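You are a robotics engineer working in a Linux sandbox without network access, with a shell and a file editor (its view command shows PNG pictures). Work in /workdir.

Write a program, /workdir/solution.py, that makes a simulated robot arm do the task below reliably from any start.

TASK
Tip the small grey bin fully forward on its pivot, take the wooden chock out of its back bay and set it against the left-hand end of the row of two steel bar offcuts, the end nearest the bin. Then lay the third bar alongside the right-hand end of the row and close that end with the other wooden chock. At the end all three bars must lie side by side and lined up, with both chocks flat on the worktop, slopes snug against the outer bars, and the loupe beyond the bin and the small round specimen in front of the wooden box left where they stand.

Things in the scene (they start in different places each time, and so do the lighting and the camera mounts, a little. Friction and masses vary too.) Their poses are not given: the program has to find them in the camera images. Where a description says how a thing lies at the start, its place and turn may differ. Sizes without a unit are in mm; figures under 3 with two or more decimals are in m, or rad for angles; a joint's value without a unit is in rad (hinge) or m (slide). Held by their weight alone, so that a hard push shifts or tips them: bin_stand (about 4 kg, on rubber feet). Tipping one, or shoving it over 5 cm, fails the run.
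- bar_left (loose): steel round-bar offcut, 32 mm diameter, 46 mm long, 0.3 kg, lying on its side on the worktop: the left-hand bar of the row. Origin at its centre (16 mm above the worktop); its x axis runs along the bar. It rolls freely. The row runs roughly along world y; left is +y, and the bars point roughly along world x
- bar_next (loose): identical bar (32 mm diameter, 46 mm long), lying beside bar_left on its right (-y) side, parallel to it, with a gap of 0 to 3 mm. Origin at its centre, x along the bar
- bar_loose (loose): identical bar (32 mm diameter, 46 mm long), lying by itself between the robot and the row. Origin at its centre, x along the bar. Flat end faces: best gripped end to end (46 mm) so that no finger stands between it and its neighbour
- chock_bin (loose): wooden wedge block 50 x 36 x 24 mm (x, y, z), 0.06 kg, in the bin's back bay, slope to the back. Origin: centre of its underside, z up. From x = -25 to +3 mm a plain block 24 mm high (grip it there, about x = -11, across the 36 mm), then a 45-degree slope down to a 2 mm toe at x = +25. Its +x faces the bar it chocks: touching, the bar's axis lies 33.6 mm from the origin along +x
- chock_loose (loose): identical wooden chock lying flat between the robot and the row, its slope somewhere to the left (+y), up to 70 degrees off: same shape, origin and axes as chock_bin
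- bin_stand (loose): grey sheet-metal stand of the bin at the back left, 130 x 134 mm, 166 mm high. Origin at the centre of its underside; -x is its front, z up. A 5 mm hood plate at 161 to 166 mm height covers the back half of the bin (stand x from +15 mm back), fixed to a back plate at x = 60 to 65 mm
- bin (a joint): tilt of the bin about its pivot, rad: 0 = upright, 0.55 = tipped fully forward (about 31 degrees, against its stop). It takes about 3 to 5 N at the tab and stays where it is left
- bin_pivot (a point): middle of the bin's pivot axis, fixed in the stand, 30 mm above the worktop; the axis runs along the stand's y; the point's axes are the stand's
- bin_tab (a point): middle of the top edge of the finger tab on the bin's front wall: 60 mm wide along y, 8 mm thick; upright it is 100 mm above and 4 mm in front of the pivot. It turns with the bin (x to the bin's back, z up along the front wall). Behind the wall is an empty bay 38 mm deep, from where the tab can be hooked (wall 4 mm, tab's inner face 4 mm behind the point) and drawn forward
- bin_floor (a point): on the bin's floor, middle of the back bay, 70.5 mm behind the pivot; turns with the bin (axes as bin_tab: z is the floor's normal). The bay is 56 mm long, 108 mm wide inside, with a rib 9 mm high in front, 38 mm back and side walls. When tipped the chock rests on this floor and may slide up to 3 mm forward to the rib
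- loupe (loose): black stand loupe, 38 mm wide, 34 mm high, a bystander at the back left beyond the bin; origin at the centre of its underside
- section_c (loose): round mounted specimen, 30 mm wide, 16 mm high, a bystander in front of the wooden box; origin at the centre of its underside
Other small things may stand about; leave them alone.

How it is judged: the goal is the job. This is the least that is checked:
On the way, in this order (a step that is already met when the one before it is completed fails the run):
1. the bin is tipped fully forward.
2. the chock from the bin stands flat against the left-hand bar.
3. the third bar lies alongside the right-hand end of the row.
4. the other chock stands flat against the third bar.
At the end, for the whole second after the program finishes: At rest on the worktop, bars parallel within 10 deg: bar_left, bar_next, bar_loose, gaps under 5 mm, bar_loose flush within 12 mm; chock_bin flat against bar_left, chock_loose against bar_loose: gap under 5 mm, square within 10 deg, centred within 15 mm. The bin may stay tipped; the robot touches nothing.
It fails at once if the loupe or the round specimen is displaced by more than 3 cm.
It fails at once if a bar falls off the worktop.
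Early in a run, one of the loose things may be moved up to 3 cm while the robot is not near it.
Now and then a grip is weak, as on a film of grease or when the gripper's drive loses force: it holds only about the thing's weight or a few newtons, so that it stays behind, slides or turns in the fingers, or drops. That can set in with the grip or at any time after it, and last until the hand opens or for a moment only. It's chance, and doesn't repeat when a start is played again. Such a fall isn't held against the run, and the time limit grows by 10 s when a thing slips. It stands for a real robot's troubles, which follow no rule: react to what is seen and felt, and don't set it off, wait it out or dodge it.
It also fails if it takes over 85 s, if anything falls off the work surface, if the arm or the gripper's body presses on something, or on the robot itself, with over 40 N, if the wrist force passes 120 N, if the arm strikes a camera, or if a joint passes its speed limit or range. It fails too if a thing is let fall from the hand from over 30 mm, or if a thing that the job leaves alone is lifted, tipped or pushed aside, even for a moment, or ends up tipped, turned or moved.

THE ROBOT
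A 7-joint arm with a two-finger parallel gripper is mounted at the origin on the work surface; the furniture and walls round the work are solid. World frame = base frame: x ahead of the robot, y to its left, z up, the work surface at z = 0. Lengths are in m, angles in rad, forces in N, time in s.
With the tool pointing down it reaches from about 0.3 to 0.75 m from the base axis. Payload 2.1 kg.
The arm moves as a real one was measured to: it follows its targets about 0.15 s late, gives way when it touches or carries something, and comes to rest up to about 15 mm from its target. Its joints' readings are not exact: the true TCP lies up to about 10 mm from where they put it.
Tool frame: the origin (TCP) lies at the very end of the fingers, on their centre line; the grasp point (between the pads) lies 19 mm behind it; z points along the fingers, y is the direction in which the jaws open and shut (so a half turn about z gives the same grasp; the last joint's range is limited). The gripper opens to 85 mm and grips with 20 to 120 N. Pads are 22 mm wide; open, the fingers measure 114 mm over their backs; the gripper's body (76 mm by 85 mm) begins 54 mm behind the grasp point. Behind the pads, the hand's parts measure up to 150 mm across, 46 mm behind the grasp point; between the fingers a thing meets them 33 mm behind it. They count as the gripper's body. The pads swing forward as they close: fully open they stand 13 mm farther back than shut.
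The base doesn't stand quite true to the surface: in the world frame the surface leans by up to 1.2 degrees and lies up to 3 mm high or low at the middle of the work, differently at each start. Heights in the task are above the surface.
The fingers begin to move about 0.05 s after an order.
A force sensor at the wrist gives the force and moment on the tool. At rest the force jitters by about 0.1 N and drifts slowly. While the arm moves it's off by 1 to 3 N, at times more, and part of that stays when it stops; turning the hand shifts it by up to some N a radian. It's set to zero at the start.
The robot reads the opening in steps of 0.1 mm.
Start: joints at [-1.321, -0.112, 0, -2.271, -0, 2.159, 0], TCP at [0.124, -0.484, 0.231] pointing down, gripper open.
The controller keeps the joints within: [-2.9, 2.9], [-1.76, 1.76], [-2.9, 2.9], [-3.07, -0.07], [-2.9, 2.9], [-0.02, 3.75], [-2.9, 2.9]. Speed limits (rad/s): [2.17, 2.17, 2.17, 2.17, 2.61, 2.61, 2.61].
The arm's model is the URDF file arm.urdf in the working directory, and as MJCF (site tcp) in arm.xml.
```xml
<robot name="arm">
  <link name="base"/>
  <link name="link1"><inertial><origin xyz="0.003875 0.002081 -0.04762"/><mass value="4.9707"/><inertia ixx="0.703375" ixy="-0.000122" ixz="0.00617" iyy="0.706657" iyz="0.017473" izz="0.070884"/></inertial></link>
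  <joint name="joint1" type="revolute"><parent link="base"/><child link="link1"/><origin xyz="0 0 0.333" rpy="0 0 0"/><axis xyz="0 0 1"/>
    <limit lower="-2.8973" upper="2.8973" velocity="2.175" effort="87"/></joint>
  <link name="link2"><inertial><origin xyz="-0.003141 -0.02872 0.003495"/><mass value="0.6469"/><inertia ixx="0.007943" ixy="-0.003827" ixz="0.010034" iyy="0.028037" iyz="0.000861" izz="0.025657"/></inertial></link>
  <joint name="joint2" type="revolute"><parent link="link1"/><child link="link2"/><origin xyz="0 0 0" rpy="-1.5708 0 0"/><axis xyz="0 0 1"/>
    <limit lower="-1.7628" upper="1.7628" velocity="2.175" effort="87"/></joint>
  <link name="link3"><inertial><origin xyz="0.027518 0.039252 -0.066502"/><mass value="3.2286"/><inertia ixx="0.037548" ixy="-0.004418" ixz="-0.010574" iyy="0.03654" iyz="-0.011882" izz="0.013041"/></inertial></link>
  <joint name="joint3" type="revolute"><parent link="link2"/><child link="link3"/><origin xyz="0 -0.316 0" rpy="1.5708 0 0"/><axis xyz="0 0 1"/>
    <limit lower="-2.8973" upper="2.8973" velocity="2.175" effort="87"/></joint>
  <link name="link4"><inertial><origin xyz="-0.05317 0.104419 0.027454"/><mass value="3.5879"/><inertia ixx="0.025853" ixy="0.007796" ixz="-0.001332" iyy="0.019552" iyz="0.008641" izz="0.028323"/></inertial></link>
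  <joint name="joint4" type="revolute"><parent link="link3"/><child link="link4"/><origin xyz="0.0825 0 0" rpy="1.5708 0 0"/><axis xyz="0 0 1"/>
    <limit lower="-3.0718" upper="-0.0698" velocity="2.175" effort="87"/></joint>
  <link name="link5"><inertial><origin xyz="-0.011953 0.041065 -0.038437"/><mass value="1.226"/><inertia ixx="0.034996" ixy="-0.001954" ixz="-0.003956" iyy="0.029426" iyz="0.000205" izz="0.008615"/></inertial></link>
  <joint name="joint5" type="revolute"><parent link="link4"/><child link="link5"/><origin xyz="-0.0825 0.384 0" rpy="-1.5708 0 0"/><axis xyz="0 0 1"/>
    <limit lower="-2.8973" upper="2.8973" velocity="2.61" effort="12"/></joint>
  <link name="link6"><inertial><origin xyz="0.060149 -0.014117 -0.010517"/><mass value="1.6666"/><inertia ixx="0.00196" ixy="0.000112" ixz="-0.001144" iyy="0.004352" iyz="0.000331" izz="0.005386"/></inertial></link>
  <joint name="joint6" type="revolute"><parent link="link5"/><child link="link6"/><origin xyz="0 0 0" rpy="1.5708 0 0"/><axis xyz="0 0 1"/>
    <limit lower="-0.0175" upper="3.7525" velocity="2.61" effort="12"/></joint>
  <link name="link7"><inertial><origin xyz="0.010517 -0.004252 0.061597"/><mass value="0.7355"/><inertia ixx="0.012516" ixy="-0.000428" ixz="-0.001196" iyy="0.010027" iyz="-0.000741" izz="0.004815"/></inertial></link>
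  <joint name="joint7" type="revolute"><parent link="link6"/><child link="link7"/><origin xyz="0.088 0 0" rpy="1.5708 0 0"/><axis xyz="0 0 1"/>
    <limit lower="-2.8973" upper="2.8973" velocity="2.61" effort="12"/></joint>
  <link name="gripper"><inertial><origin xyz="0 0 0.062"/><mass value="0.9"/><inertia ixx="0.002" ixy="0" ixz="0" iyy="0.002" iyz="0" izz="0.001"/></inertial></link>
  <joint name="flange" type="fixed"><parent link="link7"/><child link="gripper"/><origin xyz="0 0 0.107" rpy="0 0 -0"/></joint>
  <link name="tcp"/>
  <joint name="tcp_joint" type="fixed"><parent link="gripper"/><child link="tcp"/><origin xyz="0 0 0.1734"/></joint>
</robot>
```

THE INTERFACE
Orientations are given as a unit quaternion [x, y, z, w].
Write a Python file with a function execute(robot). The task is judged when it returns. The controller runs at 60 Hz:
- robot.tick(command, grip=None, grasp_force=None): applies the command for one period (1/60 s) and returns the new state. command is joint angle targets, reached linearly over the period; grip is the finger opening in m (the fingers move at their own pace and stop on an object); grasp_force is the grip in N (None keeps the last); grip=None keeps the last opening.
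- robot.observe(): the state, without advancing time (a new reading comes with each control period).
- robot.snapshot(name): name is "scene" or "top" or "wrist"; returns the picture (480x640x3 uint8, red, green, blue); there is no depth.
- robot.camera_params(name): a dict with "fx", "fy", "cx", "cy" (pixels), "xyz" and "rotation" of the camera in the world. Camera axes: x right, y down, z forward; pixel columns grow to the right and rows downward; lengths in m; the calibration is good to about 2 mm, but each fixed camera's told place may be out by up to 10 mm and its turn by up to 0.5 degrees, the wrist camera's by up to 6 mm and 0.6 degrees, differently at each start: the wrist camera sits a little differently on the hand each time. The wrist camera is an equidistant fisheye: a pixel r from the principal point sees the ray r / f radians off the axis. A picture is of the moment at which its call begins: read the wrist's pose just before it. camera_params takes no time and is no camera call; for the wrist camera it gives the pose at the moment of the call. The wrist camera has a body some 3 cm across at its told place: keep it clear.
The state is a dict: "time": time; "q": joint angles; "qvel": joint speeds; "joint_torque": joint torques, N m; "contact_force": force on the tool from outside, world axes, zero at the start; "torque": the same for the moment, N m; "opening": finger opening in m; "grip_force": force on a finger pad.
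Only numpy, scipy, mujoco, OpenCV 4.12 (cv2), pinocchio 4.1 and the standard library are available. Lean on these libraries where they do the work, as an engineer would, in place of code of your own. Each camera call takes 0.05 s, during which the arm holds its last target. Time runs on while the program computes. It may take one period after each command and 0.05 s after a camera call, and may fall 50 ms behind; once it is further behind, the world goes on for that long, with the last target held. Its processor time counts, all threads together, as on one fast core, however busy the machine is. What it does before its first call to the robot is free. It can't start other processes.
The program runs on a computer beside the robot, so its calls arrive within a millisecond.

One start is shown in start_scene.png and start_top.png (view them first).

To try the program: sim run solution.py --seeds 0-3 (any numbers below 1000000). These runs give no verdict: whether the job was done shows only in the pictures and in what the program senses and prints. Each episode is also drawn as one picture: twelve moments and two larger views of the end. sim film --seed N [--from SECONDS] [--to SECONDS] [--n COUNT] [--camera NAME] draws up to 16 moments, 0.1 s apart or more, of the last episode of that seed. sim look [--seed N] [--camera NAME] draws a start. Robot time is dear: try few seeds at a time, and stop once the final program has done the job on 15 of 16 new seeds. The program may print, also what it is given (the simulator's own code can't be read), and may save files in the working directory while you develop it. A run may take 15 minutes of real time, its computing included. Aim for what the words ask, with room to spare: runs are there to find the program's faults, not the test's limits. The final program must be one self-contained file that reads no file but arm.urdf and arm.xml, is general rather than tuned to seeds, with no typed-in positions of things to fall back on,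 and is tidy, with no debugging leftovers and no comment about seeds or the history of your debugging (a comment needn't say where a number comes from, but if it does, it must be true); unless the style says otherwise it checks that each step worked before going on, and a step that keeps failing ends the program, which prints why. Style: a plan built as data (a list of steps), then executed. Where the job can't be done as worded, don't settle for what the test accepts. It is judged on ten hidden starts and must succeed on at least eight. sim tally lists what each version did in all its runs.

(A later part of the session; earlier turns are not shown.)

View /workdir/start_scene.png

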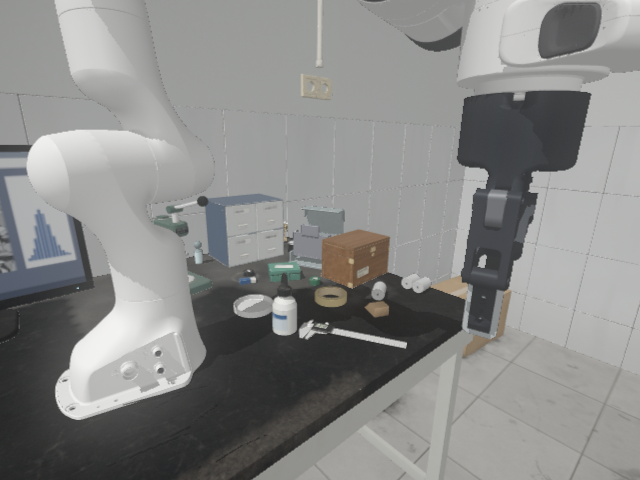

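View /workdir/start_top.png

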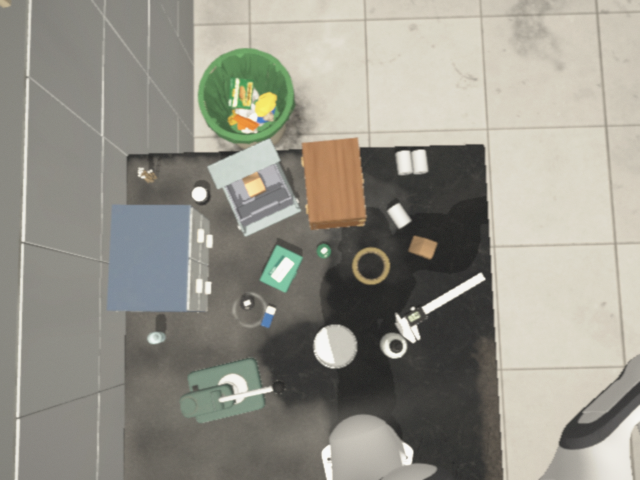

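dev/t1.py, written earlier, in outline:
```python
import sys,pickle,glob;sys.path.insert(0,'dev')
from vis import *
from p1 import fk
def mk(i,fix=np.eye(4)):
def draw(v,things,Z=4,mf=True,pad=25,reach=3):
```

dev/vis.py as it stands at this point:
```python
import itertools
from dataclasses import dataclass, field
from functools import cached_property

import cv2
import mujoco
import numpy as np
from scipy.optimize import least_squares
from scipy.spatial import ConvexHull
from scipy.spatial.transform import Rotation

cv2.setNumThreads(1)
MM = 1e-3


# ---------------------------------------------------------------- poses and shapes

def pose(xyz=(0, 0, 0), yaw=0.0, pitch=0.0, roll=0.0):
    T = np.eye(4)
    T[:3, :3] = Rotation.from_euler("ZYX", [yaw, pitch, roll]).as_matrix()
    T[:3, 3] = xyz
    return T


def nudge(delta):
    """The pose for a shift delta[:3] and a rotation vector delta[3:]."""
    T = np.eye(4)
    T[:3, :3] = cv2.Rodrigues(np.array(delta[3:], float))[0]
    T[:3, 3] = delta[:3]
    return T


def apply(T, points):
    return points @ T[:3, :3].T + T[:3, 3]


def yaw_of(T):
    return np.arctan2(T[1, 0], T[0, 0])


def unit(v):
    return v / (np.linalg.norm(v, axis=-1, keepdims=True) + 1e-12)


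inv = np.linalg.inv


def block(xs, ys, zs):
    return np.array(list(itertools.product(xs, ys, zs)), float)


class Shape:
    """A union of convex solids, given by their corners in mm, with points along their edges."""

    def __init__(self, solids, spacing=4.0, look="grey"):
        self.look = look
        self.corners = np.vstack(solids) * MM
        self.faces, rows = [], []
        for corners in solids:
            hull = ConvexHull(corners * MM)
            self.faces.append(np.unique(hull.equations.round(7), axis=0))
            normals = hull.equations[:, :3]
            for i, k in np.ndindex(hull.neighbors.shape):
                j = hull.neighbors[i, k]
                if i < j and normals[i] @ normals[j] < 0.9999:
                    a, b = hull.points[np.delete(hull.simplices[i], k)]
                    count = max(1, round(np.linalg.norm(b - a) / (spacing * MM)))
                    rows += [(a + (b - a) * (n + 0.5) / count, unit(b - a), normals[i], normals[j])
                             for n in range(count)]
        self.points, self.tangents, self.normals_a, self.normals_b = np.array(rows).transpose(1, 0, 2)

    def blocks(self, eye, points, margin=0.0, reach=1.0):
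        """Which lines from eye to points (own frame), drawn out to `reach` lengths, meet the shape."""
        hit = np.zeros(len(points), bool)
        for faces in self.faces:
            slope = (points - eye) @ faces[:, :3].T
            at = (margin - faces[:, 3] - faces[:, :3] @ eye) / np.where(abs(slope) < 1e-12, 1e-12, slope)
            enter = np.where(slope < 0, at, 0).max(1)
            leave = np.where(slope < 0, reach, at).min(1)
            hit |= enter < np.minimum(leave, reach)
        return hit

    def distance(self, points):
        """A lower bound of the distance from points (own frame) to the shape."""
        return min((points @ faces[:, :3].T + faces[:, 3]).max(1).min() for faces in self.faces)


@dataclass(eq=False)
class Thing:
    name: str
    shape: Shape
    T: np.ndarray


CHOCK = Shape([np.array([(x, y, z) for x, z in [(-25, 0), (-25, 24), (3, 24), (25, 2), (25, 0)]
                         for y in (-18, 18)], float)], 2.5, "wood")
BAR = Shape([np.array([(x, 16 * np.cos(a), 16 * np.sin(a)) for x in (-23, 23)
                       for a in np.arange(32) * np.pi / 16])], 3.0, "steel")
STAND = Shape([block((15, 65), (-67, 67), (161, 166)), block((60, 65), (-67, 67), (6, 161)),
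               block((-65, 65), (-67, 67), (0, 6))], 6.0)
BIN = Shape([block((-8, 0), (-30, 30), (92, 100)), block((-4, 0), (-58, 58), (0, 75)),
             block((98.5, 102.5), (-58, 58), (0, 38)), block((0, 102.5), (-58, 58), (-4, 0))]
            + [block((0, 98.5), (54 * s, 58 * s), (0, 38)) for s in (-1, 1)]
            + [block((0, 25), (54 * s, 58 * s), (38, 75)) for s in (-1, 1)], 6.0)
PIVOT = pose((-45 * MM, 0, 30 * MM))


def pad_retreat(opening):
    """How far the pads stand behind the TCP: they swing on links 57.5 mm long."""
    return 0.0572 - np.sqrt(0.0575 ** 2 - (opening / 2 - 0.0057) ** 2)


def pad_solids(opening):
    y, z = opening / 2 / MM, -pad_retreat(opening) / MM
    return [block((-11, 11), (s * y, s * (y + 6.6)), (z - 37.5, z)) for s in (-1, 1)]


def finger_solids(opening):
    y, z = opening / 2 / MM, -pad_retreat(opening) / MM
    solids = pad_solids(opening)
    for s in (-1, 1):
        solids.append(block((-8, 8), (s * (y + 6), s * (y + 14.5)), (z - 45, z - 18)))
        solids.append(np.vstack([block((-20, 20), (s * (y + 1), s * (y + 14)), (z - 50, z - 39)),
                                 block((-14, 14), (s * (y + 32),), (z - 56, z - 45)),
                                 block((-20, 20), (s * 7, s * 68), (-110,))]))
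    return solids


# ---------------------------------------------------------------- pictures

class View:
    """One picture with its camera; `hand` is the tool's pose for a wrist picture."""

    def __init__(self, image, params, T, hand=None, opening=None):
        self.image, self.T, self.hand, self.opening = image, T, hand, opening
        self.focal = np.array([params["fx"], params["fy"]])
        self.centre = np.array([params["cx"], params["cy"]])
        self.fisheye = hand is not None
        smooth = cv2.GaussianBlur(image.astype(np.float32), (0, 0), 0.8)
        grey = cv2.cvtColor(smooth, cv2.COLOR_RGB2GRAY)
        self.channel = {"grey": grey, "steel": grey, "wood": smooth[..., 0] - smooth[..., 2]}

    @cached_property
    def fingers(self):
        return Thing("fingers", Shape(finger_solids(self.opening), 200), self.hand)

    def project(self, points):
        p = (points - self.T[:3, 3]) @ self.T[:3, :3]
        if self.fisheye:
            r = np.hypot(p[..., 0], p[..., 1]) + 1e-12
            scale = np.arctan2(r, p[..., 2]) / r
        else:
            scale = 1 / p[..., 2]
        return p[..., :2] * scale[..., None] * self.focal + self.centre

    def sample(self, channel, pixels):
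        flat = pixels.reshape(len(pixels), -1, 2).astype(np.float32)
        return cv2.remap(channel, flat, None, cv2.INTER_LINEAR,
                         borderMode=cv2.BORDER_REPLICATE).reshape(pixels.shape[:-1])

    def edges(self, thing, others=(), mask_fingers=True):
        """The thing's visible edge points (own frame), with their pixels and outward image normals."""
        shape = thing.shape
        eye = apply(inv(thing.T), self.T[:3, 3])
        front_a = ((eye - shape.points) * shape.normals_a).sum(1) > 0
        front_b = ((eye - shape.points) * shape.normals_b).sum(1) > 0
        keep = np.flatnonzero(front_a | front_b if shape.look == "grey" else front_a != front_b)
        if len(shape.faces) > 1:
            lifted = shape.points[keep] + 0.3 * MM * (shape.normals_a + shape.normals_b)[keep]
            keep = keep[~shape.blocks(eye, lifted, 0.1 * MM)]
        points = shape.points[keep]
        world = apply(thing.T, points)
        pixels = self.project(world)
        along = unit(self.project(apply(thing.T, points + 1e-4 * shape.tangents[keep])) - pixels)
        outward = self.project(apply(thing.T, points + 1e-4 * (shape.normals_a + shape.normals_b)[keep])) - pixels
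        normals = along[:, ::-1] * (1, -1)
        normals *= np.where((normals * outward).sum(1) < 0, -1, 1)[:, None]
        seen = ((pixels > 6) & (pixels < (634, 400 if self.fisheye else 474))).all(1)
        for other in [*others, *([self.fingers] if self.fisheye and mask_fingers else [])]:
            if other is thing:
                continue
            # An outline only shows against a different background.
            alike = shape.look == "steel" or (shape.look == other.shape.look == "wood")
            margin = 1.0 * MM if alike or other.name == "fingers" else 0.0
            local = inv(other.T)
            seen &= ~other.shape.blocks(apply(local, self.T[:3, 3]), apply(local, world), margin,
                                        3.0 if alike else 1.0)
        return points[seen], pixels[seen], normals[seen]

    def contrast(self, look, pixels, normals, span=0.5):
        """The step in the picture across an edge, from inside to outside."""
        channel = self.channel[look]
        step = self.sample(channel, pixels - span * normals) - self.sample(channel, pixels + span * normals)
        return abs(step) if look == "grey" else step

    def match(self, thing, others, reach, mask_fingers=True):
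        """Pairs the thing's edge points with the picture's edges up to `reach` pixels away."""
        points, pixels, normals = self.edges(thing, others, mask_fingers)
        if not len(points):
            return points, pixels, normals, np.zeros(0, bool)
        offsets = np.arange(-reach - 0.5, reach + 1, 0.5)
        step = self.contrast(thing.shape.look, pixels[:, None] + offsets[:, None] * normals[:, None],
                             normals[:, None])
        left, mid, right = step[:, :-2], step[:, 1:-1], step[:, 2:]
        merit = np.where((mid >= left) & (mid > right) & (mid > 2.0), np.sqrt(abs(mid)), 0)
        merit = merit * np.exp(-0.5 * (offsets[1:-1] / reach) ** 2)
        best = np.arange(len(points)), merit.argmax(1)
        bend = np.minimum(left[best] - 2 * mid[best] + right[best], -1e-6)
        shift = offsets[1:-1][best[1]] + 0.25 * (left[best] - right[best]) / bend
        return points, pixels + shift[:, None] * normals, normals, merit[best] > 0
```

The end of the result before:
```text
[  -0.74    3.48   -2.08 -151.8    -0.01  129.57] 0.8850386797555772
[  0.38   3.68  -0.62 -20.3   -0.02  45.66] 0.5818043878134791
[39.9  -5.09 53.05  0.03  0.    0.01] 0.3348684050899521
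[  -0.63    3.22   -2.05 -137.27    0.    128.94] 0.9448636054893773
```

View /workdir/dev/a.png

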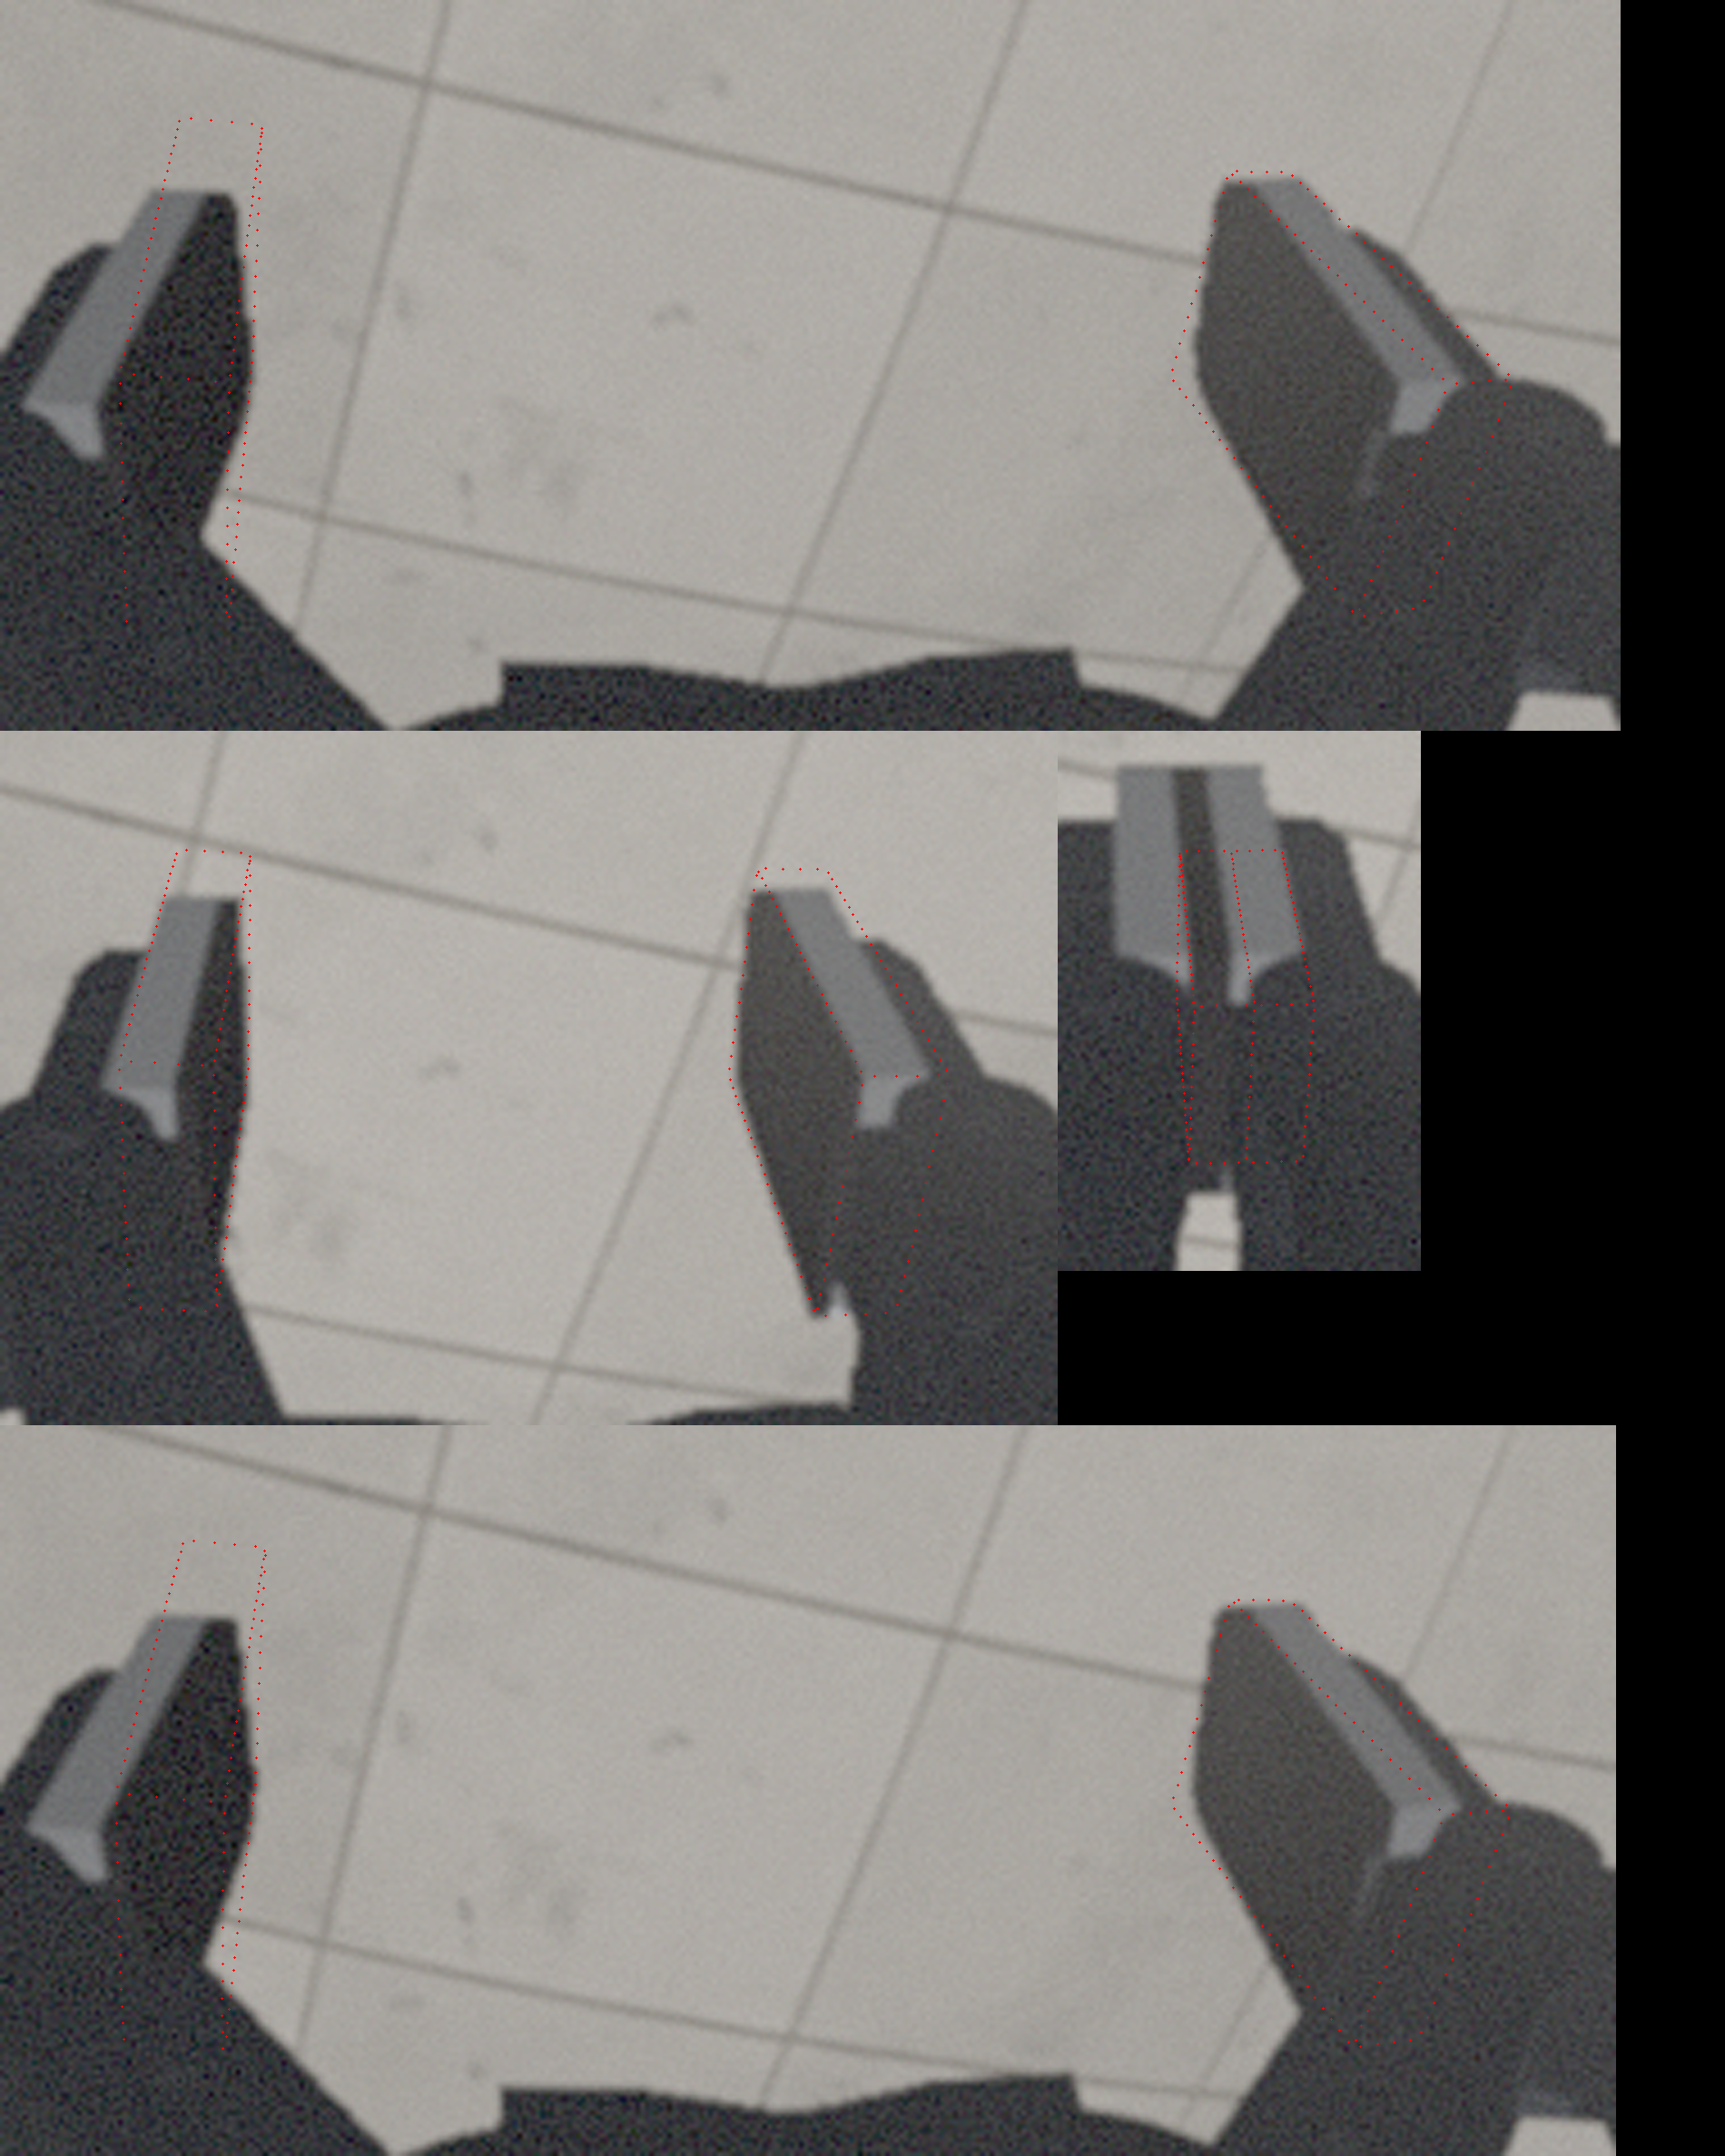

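```bash
cd /workdir; python3 - <<'E'
s=open('dev/vis.py').read()
s=s.replace('"steel": grey, "wood"','"steel": grey, "black": -grey, "wood"')
s=s.replace('alike = shape.look == "steel" or (shape.look == other.shape.look == "wood")','alike = shape.look == "steel" or shape.look == other.shape.look != "grey"')
s=s.replace('Shape(finger_solids(self.opening), 200)','Shape(pad_solids(self.opening) + link_solids(self.opening), 200)')
s=s.replace('def finger_solids','def link_solids').replace('    solids = pad_solids(opening)\n','    solids = []\n')
s+='''

def search(view, things, others, offsets, blur, mask_fingers=True):
    """Moves the things together by the offset, in the first one's frame, that best meets the picture."""
    look = things[0].shape.look
    frame = things[0].T
    parts = [view.edges(thing, [*things, *others], mask_fingers) for thing in things]
    points = np.vstack([apply(inv(frame) @ thing.T, part[0]) for thing, part in zip(things, parts)])
    normals = np.vstack([part[2] for part in parts])
    if len(points) < 10:
        return
    stride = len(points) // 90 + 1
    points, normals = points[::stride], normals[::stride].astype(np.float32)
    shifts, turns = offsets
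    best_score, best = -np.inf, None
    for turn in turns:
        turned = frame @ nudge([0, 0, 0, *turn])
        pixels = view.project(apply(turned, points)[None] + (shifts @ frame[:3, :3].T)[:, None])
        score = np.tanh(view.contrast(look, pixels.astype(np.float32), normals, blur) / 25).mean(1)
        if score.max() > best_score:
            best_score, best = score.max(), nudge([*shifts[score.argmax()], *turn])
    for thing in things:
        thing.T = frame @ best @ inv(frame) @ thing.T
    return best_score


def grid(x=0.0, y=0.0, z=0.0, step=2 * MM, turn=0.0, turn_step=0.1, axis=2):
    """Shifts and turns for `search`, up to the given sizes either way."""
    def span(size, spacing):
        return np.arange(-round(size / spacing), round(size / spacing) + 1) * spacing
    return block(span(x, step), span(y, step), span(z, step)), np.outer(span(turn, turn_step), np.eye(3)[axis])


def fit(views, things, freedoms, others=(), reaches=(5, 3, 2), mask_fingers=True):
    """Fits poses to the pictures' edges and returns each thing's share of edge points that agree.

    A freedom (things, frame, spread) lets those things move together along and about the axes of
    `frame`, with six standard deviations; zero holds an axis.
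    """
    start = {thing: thing.T for thing in things}
    spread = np.array([freedom[2] for freedom in freedoms], float)
    free = spread > 0
    frames = [(movers, frame, inv(frame)) for movers, frame, _ in freedoms]

    def place(x):
        deltas = np.zeros_like(spread)
        deltas[free] = x * spread[free]
        for thing in things:
            thing.T = start[thing]
        for (movers, frame, back), delta in zip(frames, deltas):
            move = frame @ nudge(delta) @ back
            for thing in movers:
                thing.T = move @ thing.T

    def misses():
        return [((view.project(apply(thing.T, points)) - pixels) * normals).sum(1)
                for view, thing, points, pixels, normals, _ in pairs]

    def residuals(x):
        place(x)
        miss = np.concatenate(misses()) / (reach / 3)
        return np.r_[found * np.sign(miss) * np.sqrt(np.log1p(miss ** 2)) * 0.5, x]

    x = np.zeros(free.sum())
    for reach in reaches:
        pairs = [(view, thing, *view.match(thing, [*things, *others], reach, mask_fingers))
                 for view in views for thing in things]
        found = np.concatenate([pair[5] for pair in pairs])
        x = least_squares(residuals, x, max_nfev=4).x
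        place(x)
    agree = [(pair[1], pair[5] & (abs(miss) < 1.0)) for pair, miss in zip(pairs, misses())]
    return {thing: sum(a.sum() for t, a in agree if t is thing) / max(20, sum(len(a) for t, a in agree if t is thing))
            for thing in things}
'''
open('dev/vis.py','w').write(s)
E
cat > dev/t2.py <<'E'
from t1 import *
import time
ims=[]
def cal(v):
    t=Thing('pads',Shape(pad_solids(v.opening),1.,'black'),v.hand.copy())
    l=Thing('links',Shape(link_solids(v.opening),200,'black'),v.hand.copy())
    search(v,[t],[l],grid(.007,.007,.007,.001),1.5,False)
    l.T=t.T
    r=fit([v],[t],[([t],t.T,[.005]*3+[0,0,.005])],[l],mask_fingers=False)
    D=inv(v.hand)@t.T;print(D[:3,3]*1e3,np.degrees(yaw_of(D)),r[t]);return t
if __name__=='__main__':
  for i in (2,3,5):
    v=mk(i);t0=time.time();t=cal(v);print(time.time()-t0);t.shape.look='grey';ims.append(draw(v,[t],5,False))
  cv2.imwrite('dev/a.png',tile(ims))
E
python3 dev/t2.py
```

View /workdir/dev/a.png

```text
[ 1.36  4.   -1.18] -0.22773769176658348 0.6815286624203821
0.16487598419189453
[ 1.8   3.89 -4.2 ] -0.20787512884060258 0.7284768211920529
0.12678813934326172
[ 1.46  3.96 -1.02] -0.22075928960662777 0.7070063694267515
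0.135819673538208
```

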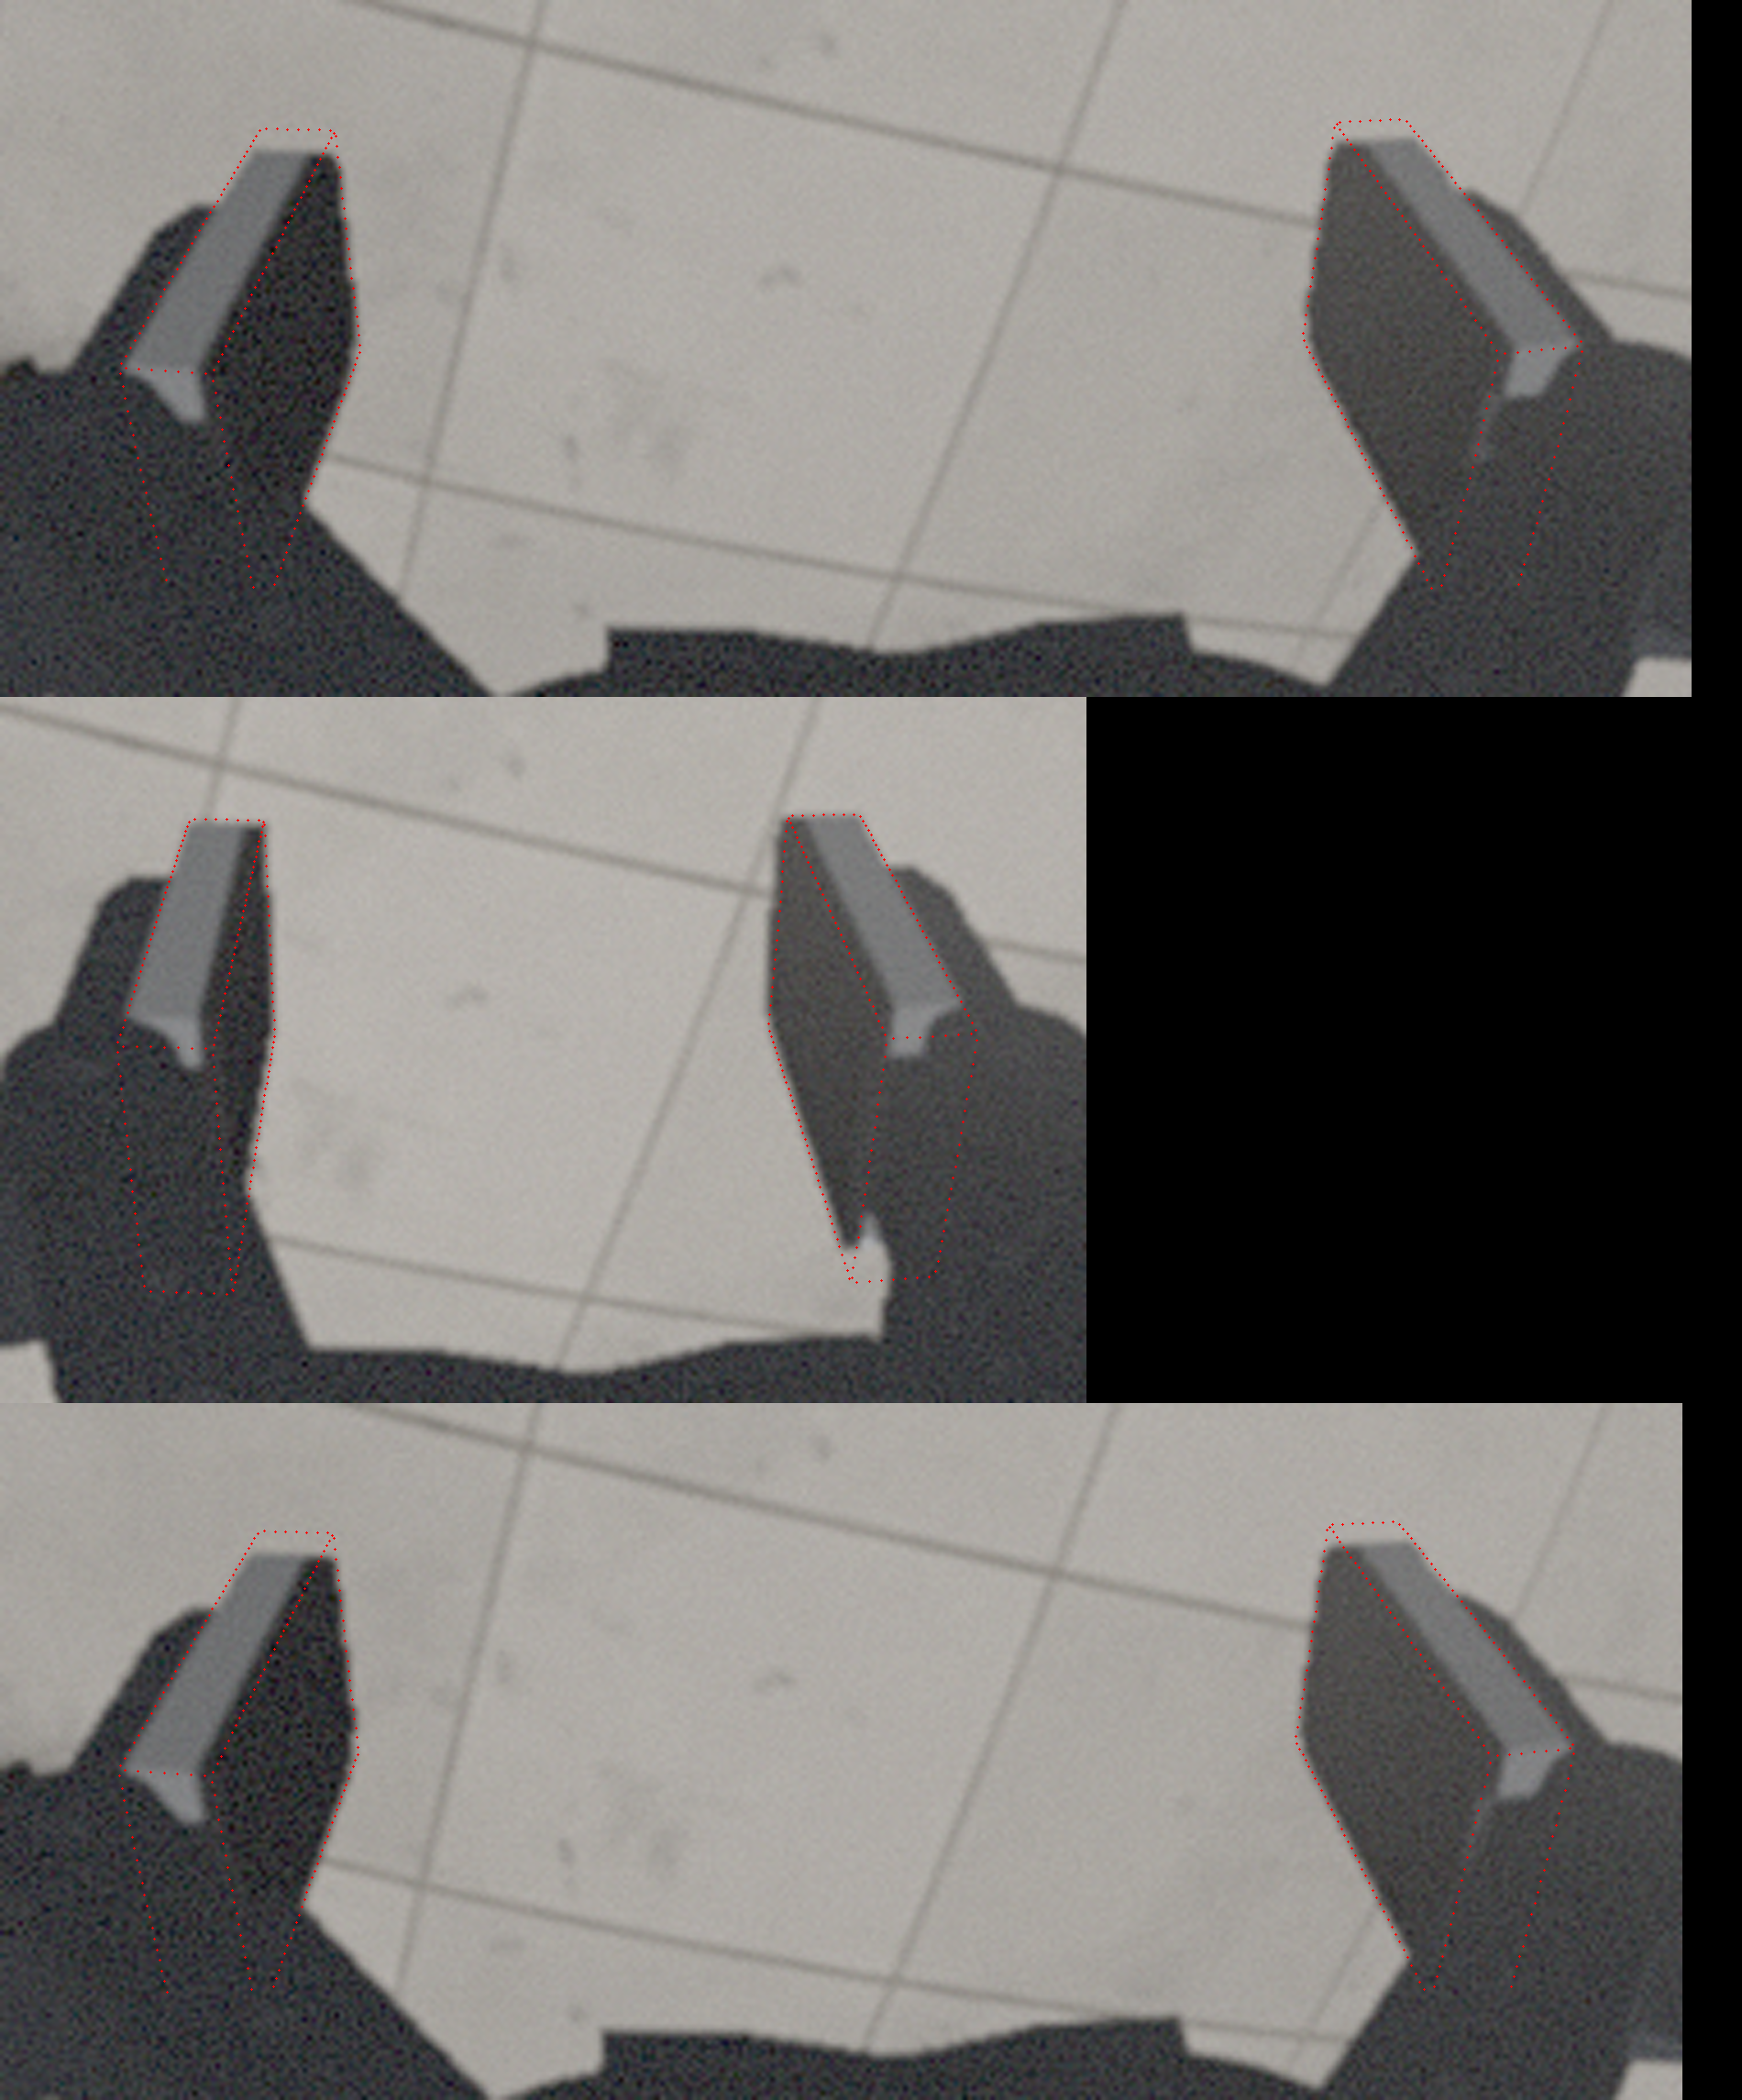

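```bash
cd /workdir; cat > dev/t3.py <<'E'
from t1 import *
BOX=Shape([block((-80,80),(-58,58),(0,110))],8,'wood')
fix0=nudge([-.0014,-.004,.001,0,0,0])
V={i:mk(i,fix0) for i in (6,7,8,9,10,11,13,14,15)}
bl=Thing('bl',BAR,pose((.58,-.076,.016),.15));bn=Thing('bn',BAR,pose((.585,-.109,.016),.15));bo=Thing('bo',BAR,pose((.44,-.048,.016),-.38))
ch=Thing('ch',CHOCK,pose((.494,-.184,0),2.7));box=Thing('box',BOX,pose((.565,.046,0),.065))
st=Thing('st',STAND,pose((.5051,.1957,0),.282)@pose((.049,0,0)));bi=Thing('bin',BIN,st.T@PIVOT);cb=Thing('cb',CHOCK,bi.T@pose((.0705,0,0)))
al=[bl,bn,bo,ch,box,st,bi,cb]
ch.T=pose((.494,-.184,0),-.42+np.pi)
for g in ([bl,bn],[bo],[ch],[box]): print(search(V[7],g,al,grid(.02,.02,turn=.2,turn_step=.05),2.5))
print(search(V[13],[st,bi,cb][:2],al,grid(.01,.01,turn=.04,turn_step=.02),1.5));print(search(V[13],[cb],al,grid(.02,.02,turn=.1,turn_step=.05),2))
own=[.01,.01,0,0,0,.1]
print(fit([V[7]],al[:5],[([t],t.T,own) for t in al[:5]]+[(al[:5],pose((.5,0,0)),[0,0,.005,.02,.02,0])],al).values())
# bundle
T0=[t.T for t in al];cam0={i:inv(v.hand)@v.T for i,v in V.items()}
use={i:(al if i<11 else al[4:] ) for i in V}
def place(x):
    for i,v in V.items():
        H=np.eye(4);H[:3,3],H[:3,:3]=fk(sh[i][1]['q']+x[6:13]*.004);v.hand=H;v.T=H@cam0[i]@nudge(x[:6]*([.004]*3+[.006]*3))
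    G=pose((.5,0,0))@nudge([0,0,x[13]*.005,x[14]*.02,x[15]*.02,0])@pose((-.5,0,0))
    for k,t in enumerate(al):
        d=x[16+3*k:19+3*k];t.T=G@T0[k]@nudge([d[0]*.02,d[1]*.02,0,0,0,d[2]*.1])
    bi.T=bi.T@pose((0,0,x[-1]*.003));cb.T=cb.T@pose((0,0,x[-2]*.003))
x=np.zeros(16+3*len(al)+2)
for reach in (10,8,6,4,3,2,2):
    pairs=[(v,t,*v.match(t,al,reach)) for i,v in V.items() for t in use[i]]
    def miss(): return [(((v.project(apply(t.T,p))-px)*n).sum(1))[ok] for v,t,p,px,n,ok in pairs]
    def f(x):
        place(x);r=np.concatenate(miss())/(reach/3);return np.r_[np.sign(r)*np.sqrt(np.log1p(r*r))*.5,x]
    x=least_squares(f,x,max_nfev=8).x;place(x)
print('cam',(cam0[6]@nudge(x[:6]*([.004]*3+[.006]*3)))[:3,3]*1e3,'rot mrad',x[3:6]*6,'dq mrad',x[6:13]*4,'ground',x[13]*5,x[14:16]*20,x[-2:]*3)
for t in al:
    print(t.name,t.T[:3,3]*1e3,np.degrees(yaw_of(t.T)).round(1),[(round(float(np.median(m)),2),round(float(np.median(abs(m))),2)) for m,p in zip(miss(),pairs) if p[1] is t and len(m)>10])
print(inv(st.T)@bi.T*1e3);print(inv(bi.T)@cb.T*1e3)
pickle.dump(inv(V[6].hand)@V[6].T,open('dev/he.pkl','wb'))
cv2.imwrite('dev/a.png',tile([draw(V[8],al[:5],3.5),draw(V[13],al[4:],3)]))
cv2.imwrite('dev/b.png',tile([draw(V[7],al[:5],3),draw(V[11],al[4:],3),draw(V[14],al[5:],3)]))
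E
python3 dev/t3.py
```

View /workdir/dev/a.png

```text
0.8857399
0.58456147
0.9936355
0.92193216
0.591983
0.9817824
dict_values([np.float64(1.0), np.float64(1.0), np.float64(0.6666666666666666), np.float64(0.9634146341463414), np.float64(0.9298245614035088)])
cam [ -72.01    9.71 -140.63] rot mrad [  5.46   8.74 -11.02] dq mrad [ -1.81  -3.88   6.23   1.05  14.42 -10.36  -5.94] ground 1.7074928553756974 [-0.37 -0.45] [-3.19 -1.88]
bl [572.81 -71.49  15.85] 8.6 [(0.42, 0.42), (0.34, 0.34), (0.3, 0.3), (0.23, 0.23), (0.16, 0.28)]
bn [ 576.92 -105.22   16.08] 8.8 [(0.14, 0.24), (0.27, 0.27), (0.37, 0.37), (0.22, 0.26), (0.3, 0.3)]
bo [421.73 -62.35  17.32] -21.6 [(0.79, 1.14), (0.04, 0.16), (0.1, 0.26), (0.18, 0.3), (0.64, 0.64)]
ch [ 485.53 -181.24    1.6 ] 157.3 [(-0.52, 0.52), (-0.03, 0.26), (0.03, 0.28), (-0.52, 0.52), (-0.15, 0.33)]
box [557.97  53.35  -0.98] 3.8 [(0.19, 0.42), (0.24, 0.44), (0.03, 0.55), (0.53, 0.61), (0.2, 0.32), (0.11, 0.33), (-0.46, 0.9), (-0.28, 0.39), (-0.05, 0.71)]
st [544.45 215.65   1.65] 17.9 [(-0.21, 1.01), (-0.45, 0.98), (0.08, 1.07), (0.23, 0.64), (0.25, 0.43), (-0.03, 0.71), (0.56, 0.7)]
bin [502.35 202.77  29.75] 17.4 [(-0.07, 0.63), (-0.04, 1.18), (-0.99, 1.25), (0.27, 0.61), (0.09, 0.56), (0.01, 0.78), (0.09, 0.48)]
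cb [568.16 227.31  28.46] 17.7 [(-0.16, 0.38), (-0.06, 0.25), (-0.18, 0.22), (0.17, 0.27), (0.18, 0.28)]
[[ 999.96    8.53    0.    -44.01]
 [  -8.53  999.96   -0.      0.69]
 [   0.     -0.   1000.     28.12]
 [   0.      0.      0.   1000.  ]]
[[ 999.99   -5.41    0.     70.14]
 [   5.41  999.99   -0.      3.69]
 [  -0.      0.   1000.     -1.31]
 [   0.      0.      0.   1000.  ]]
```

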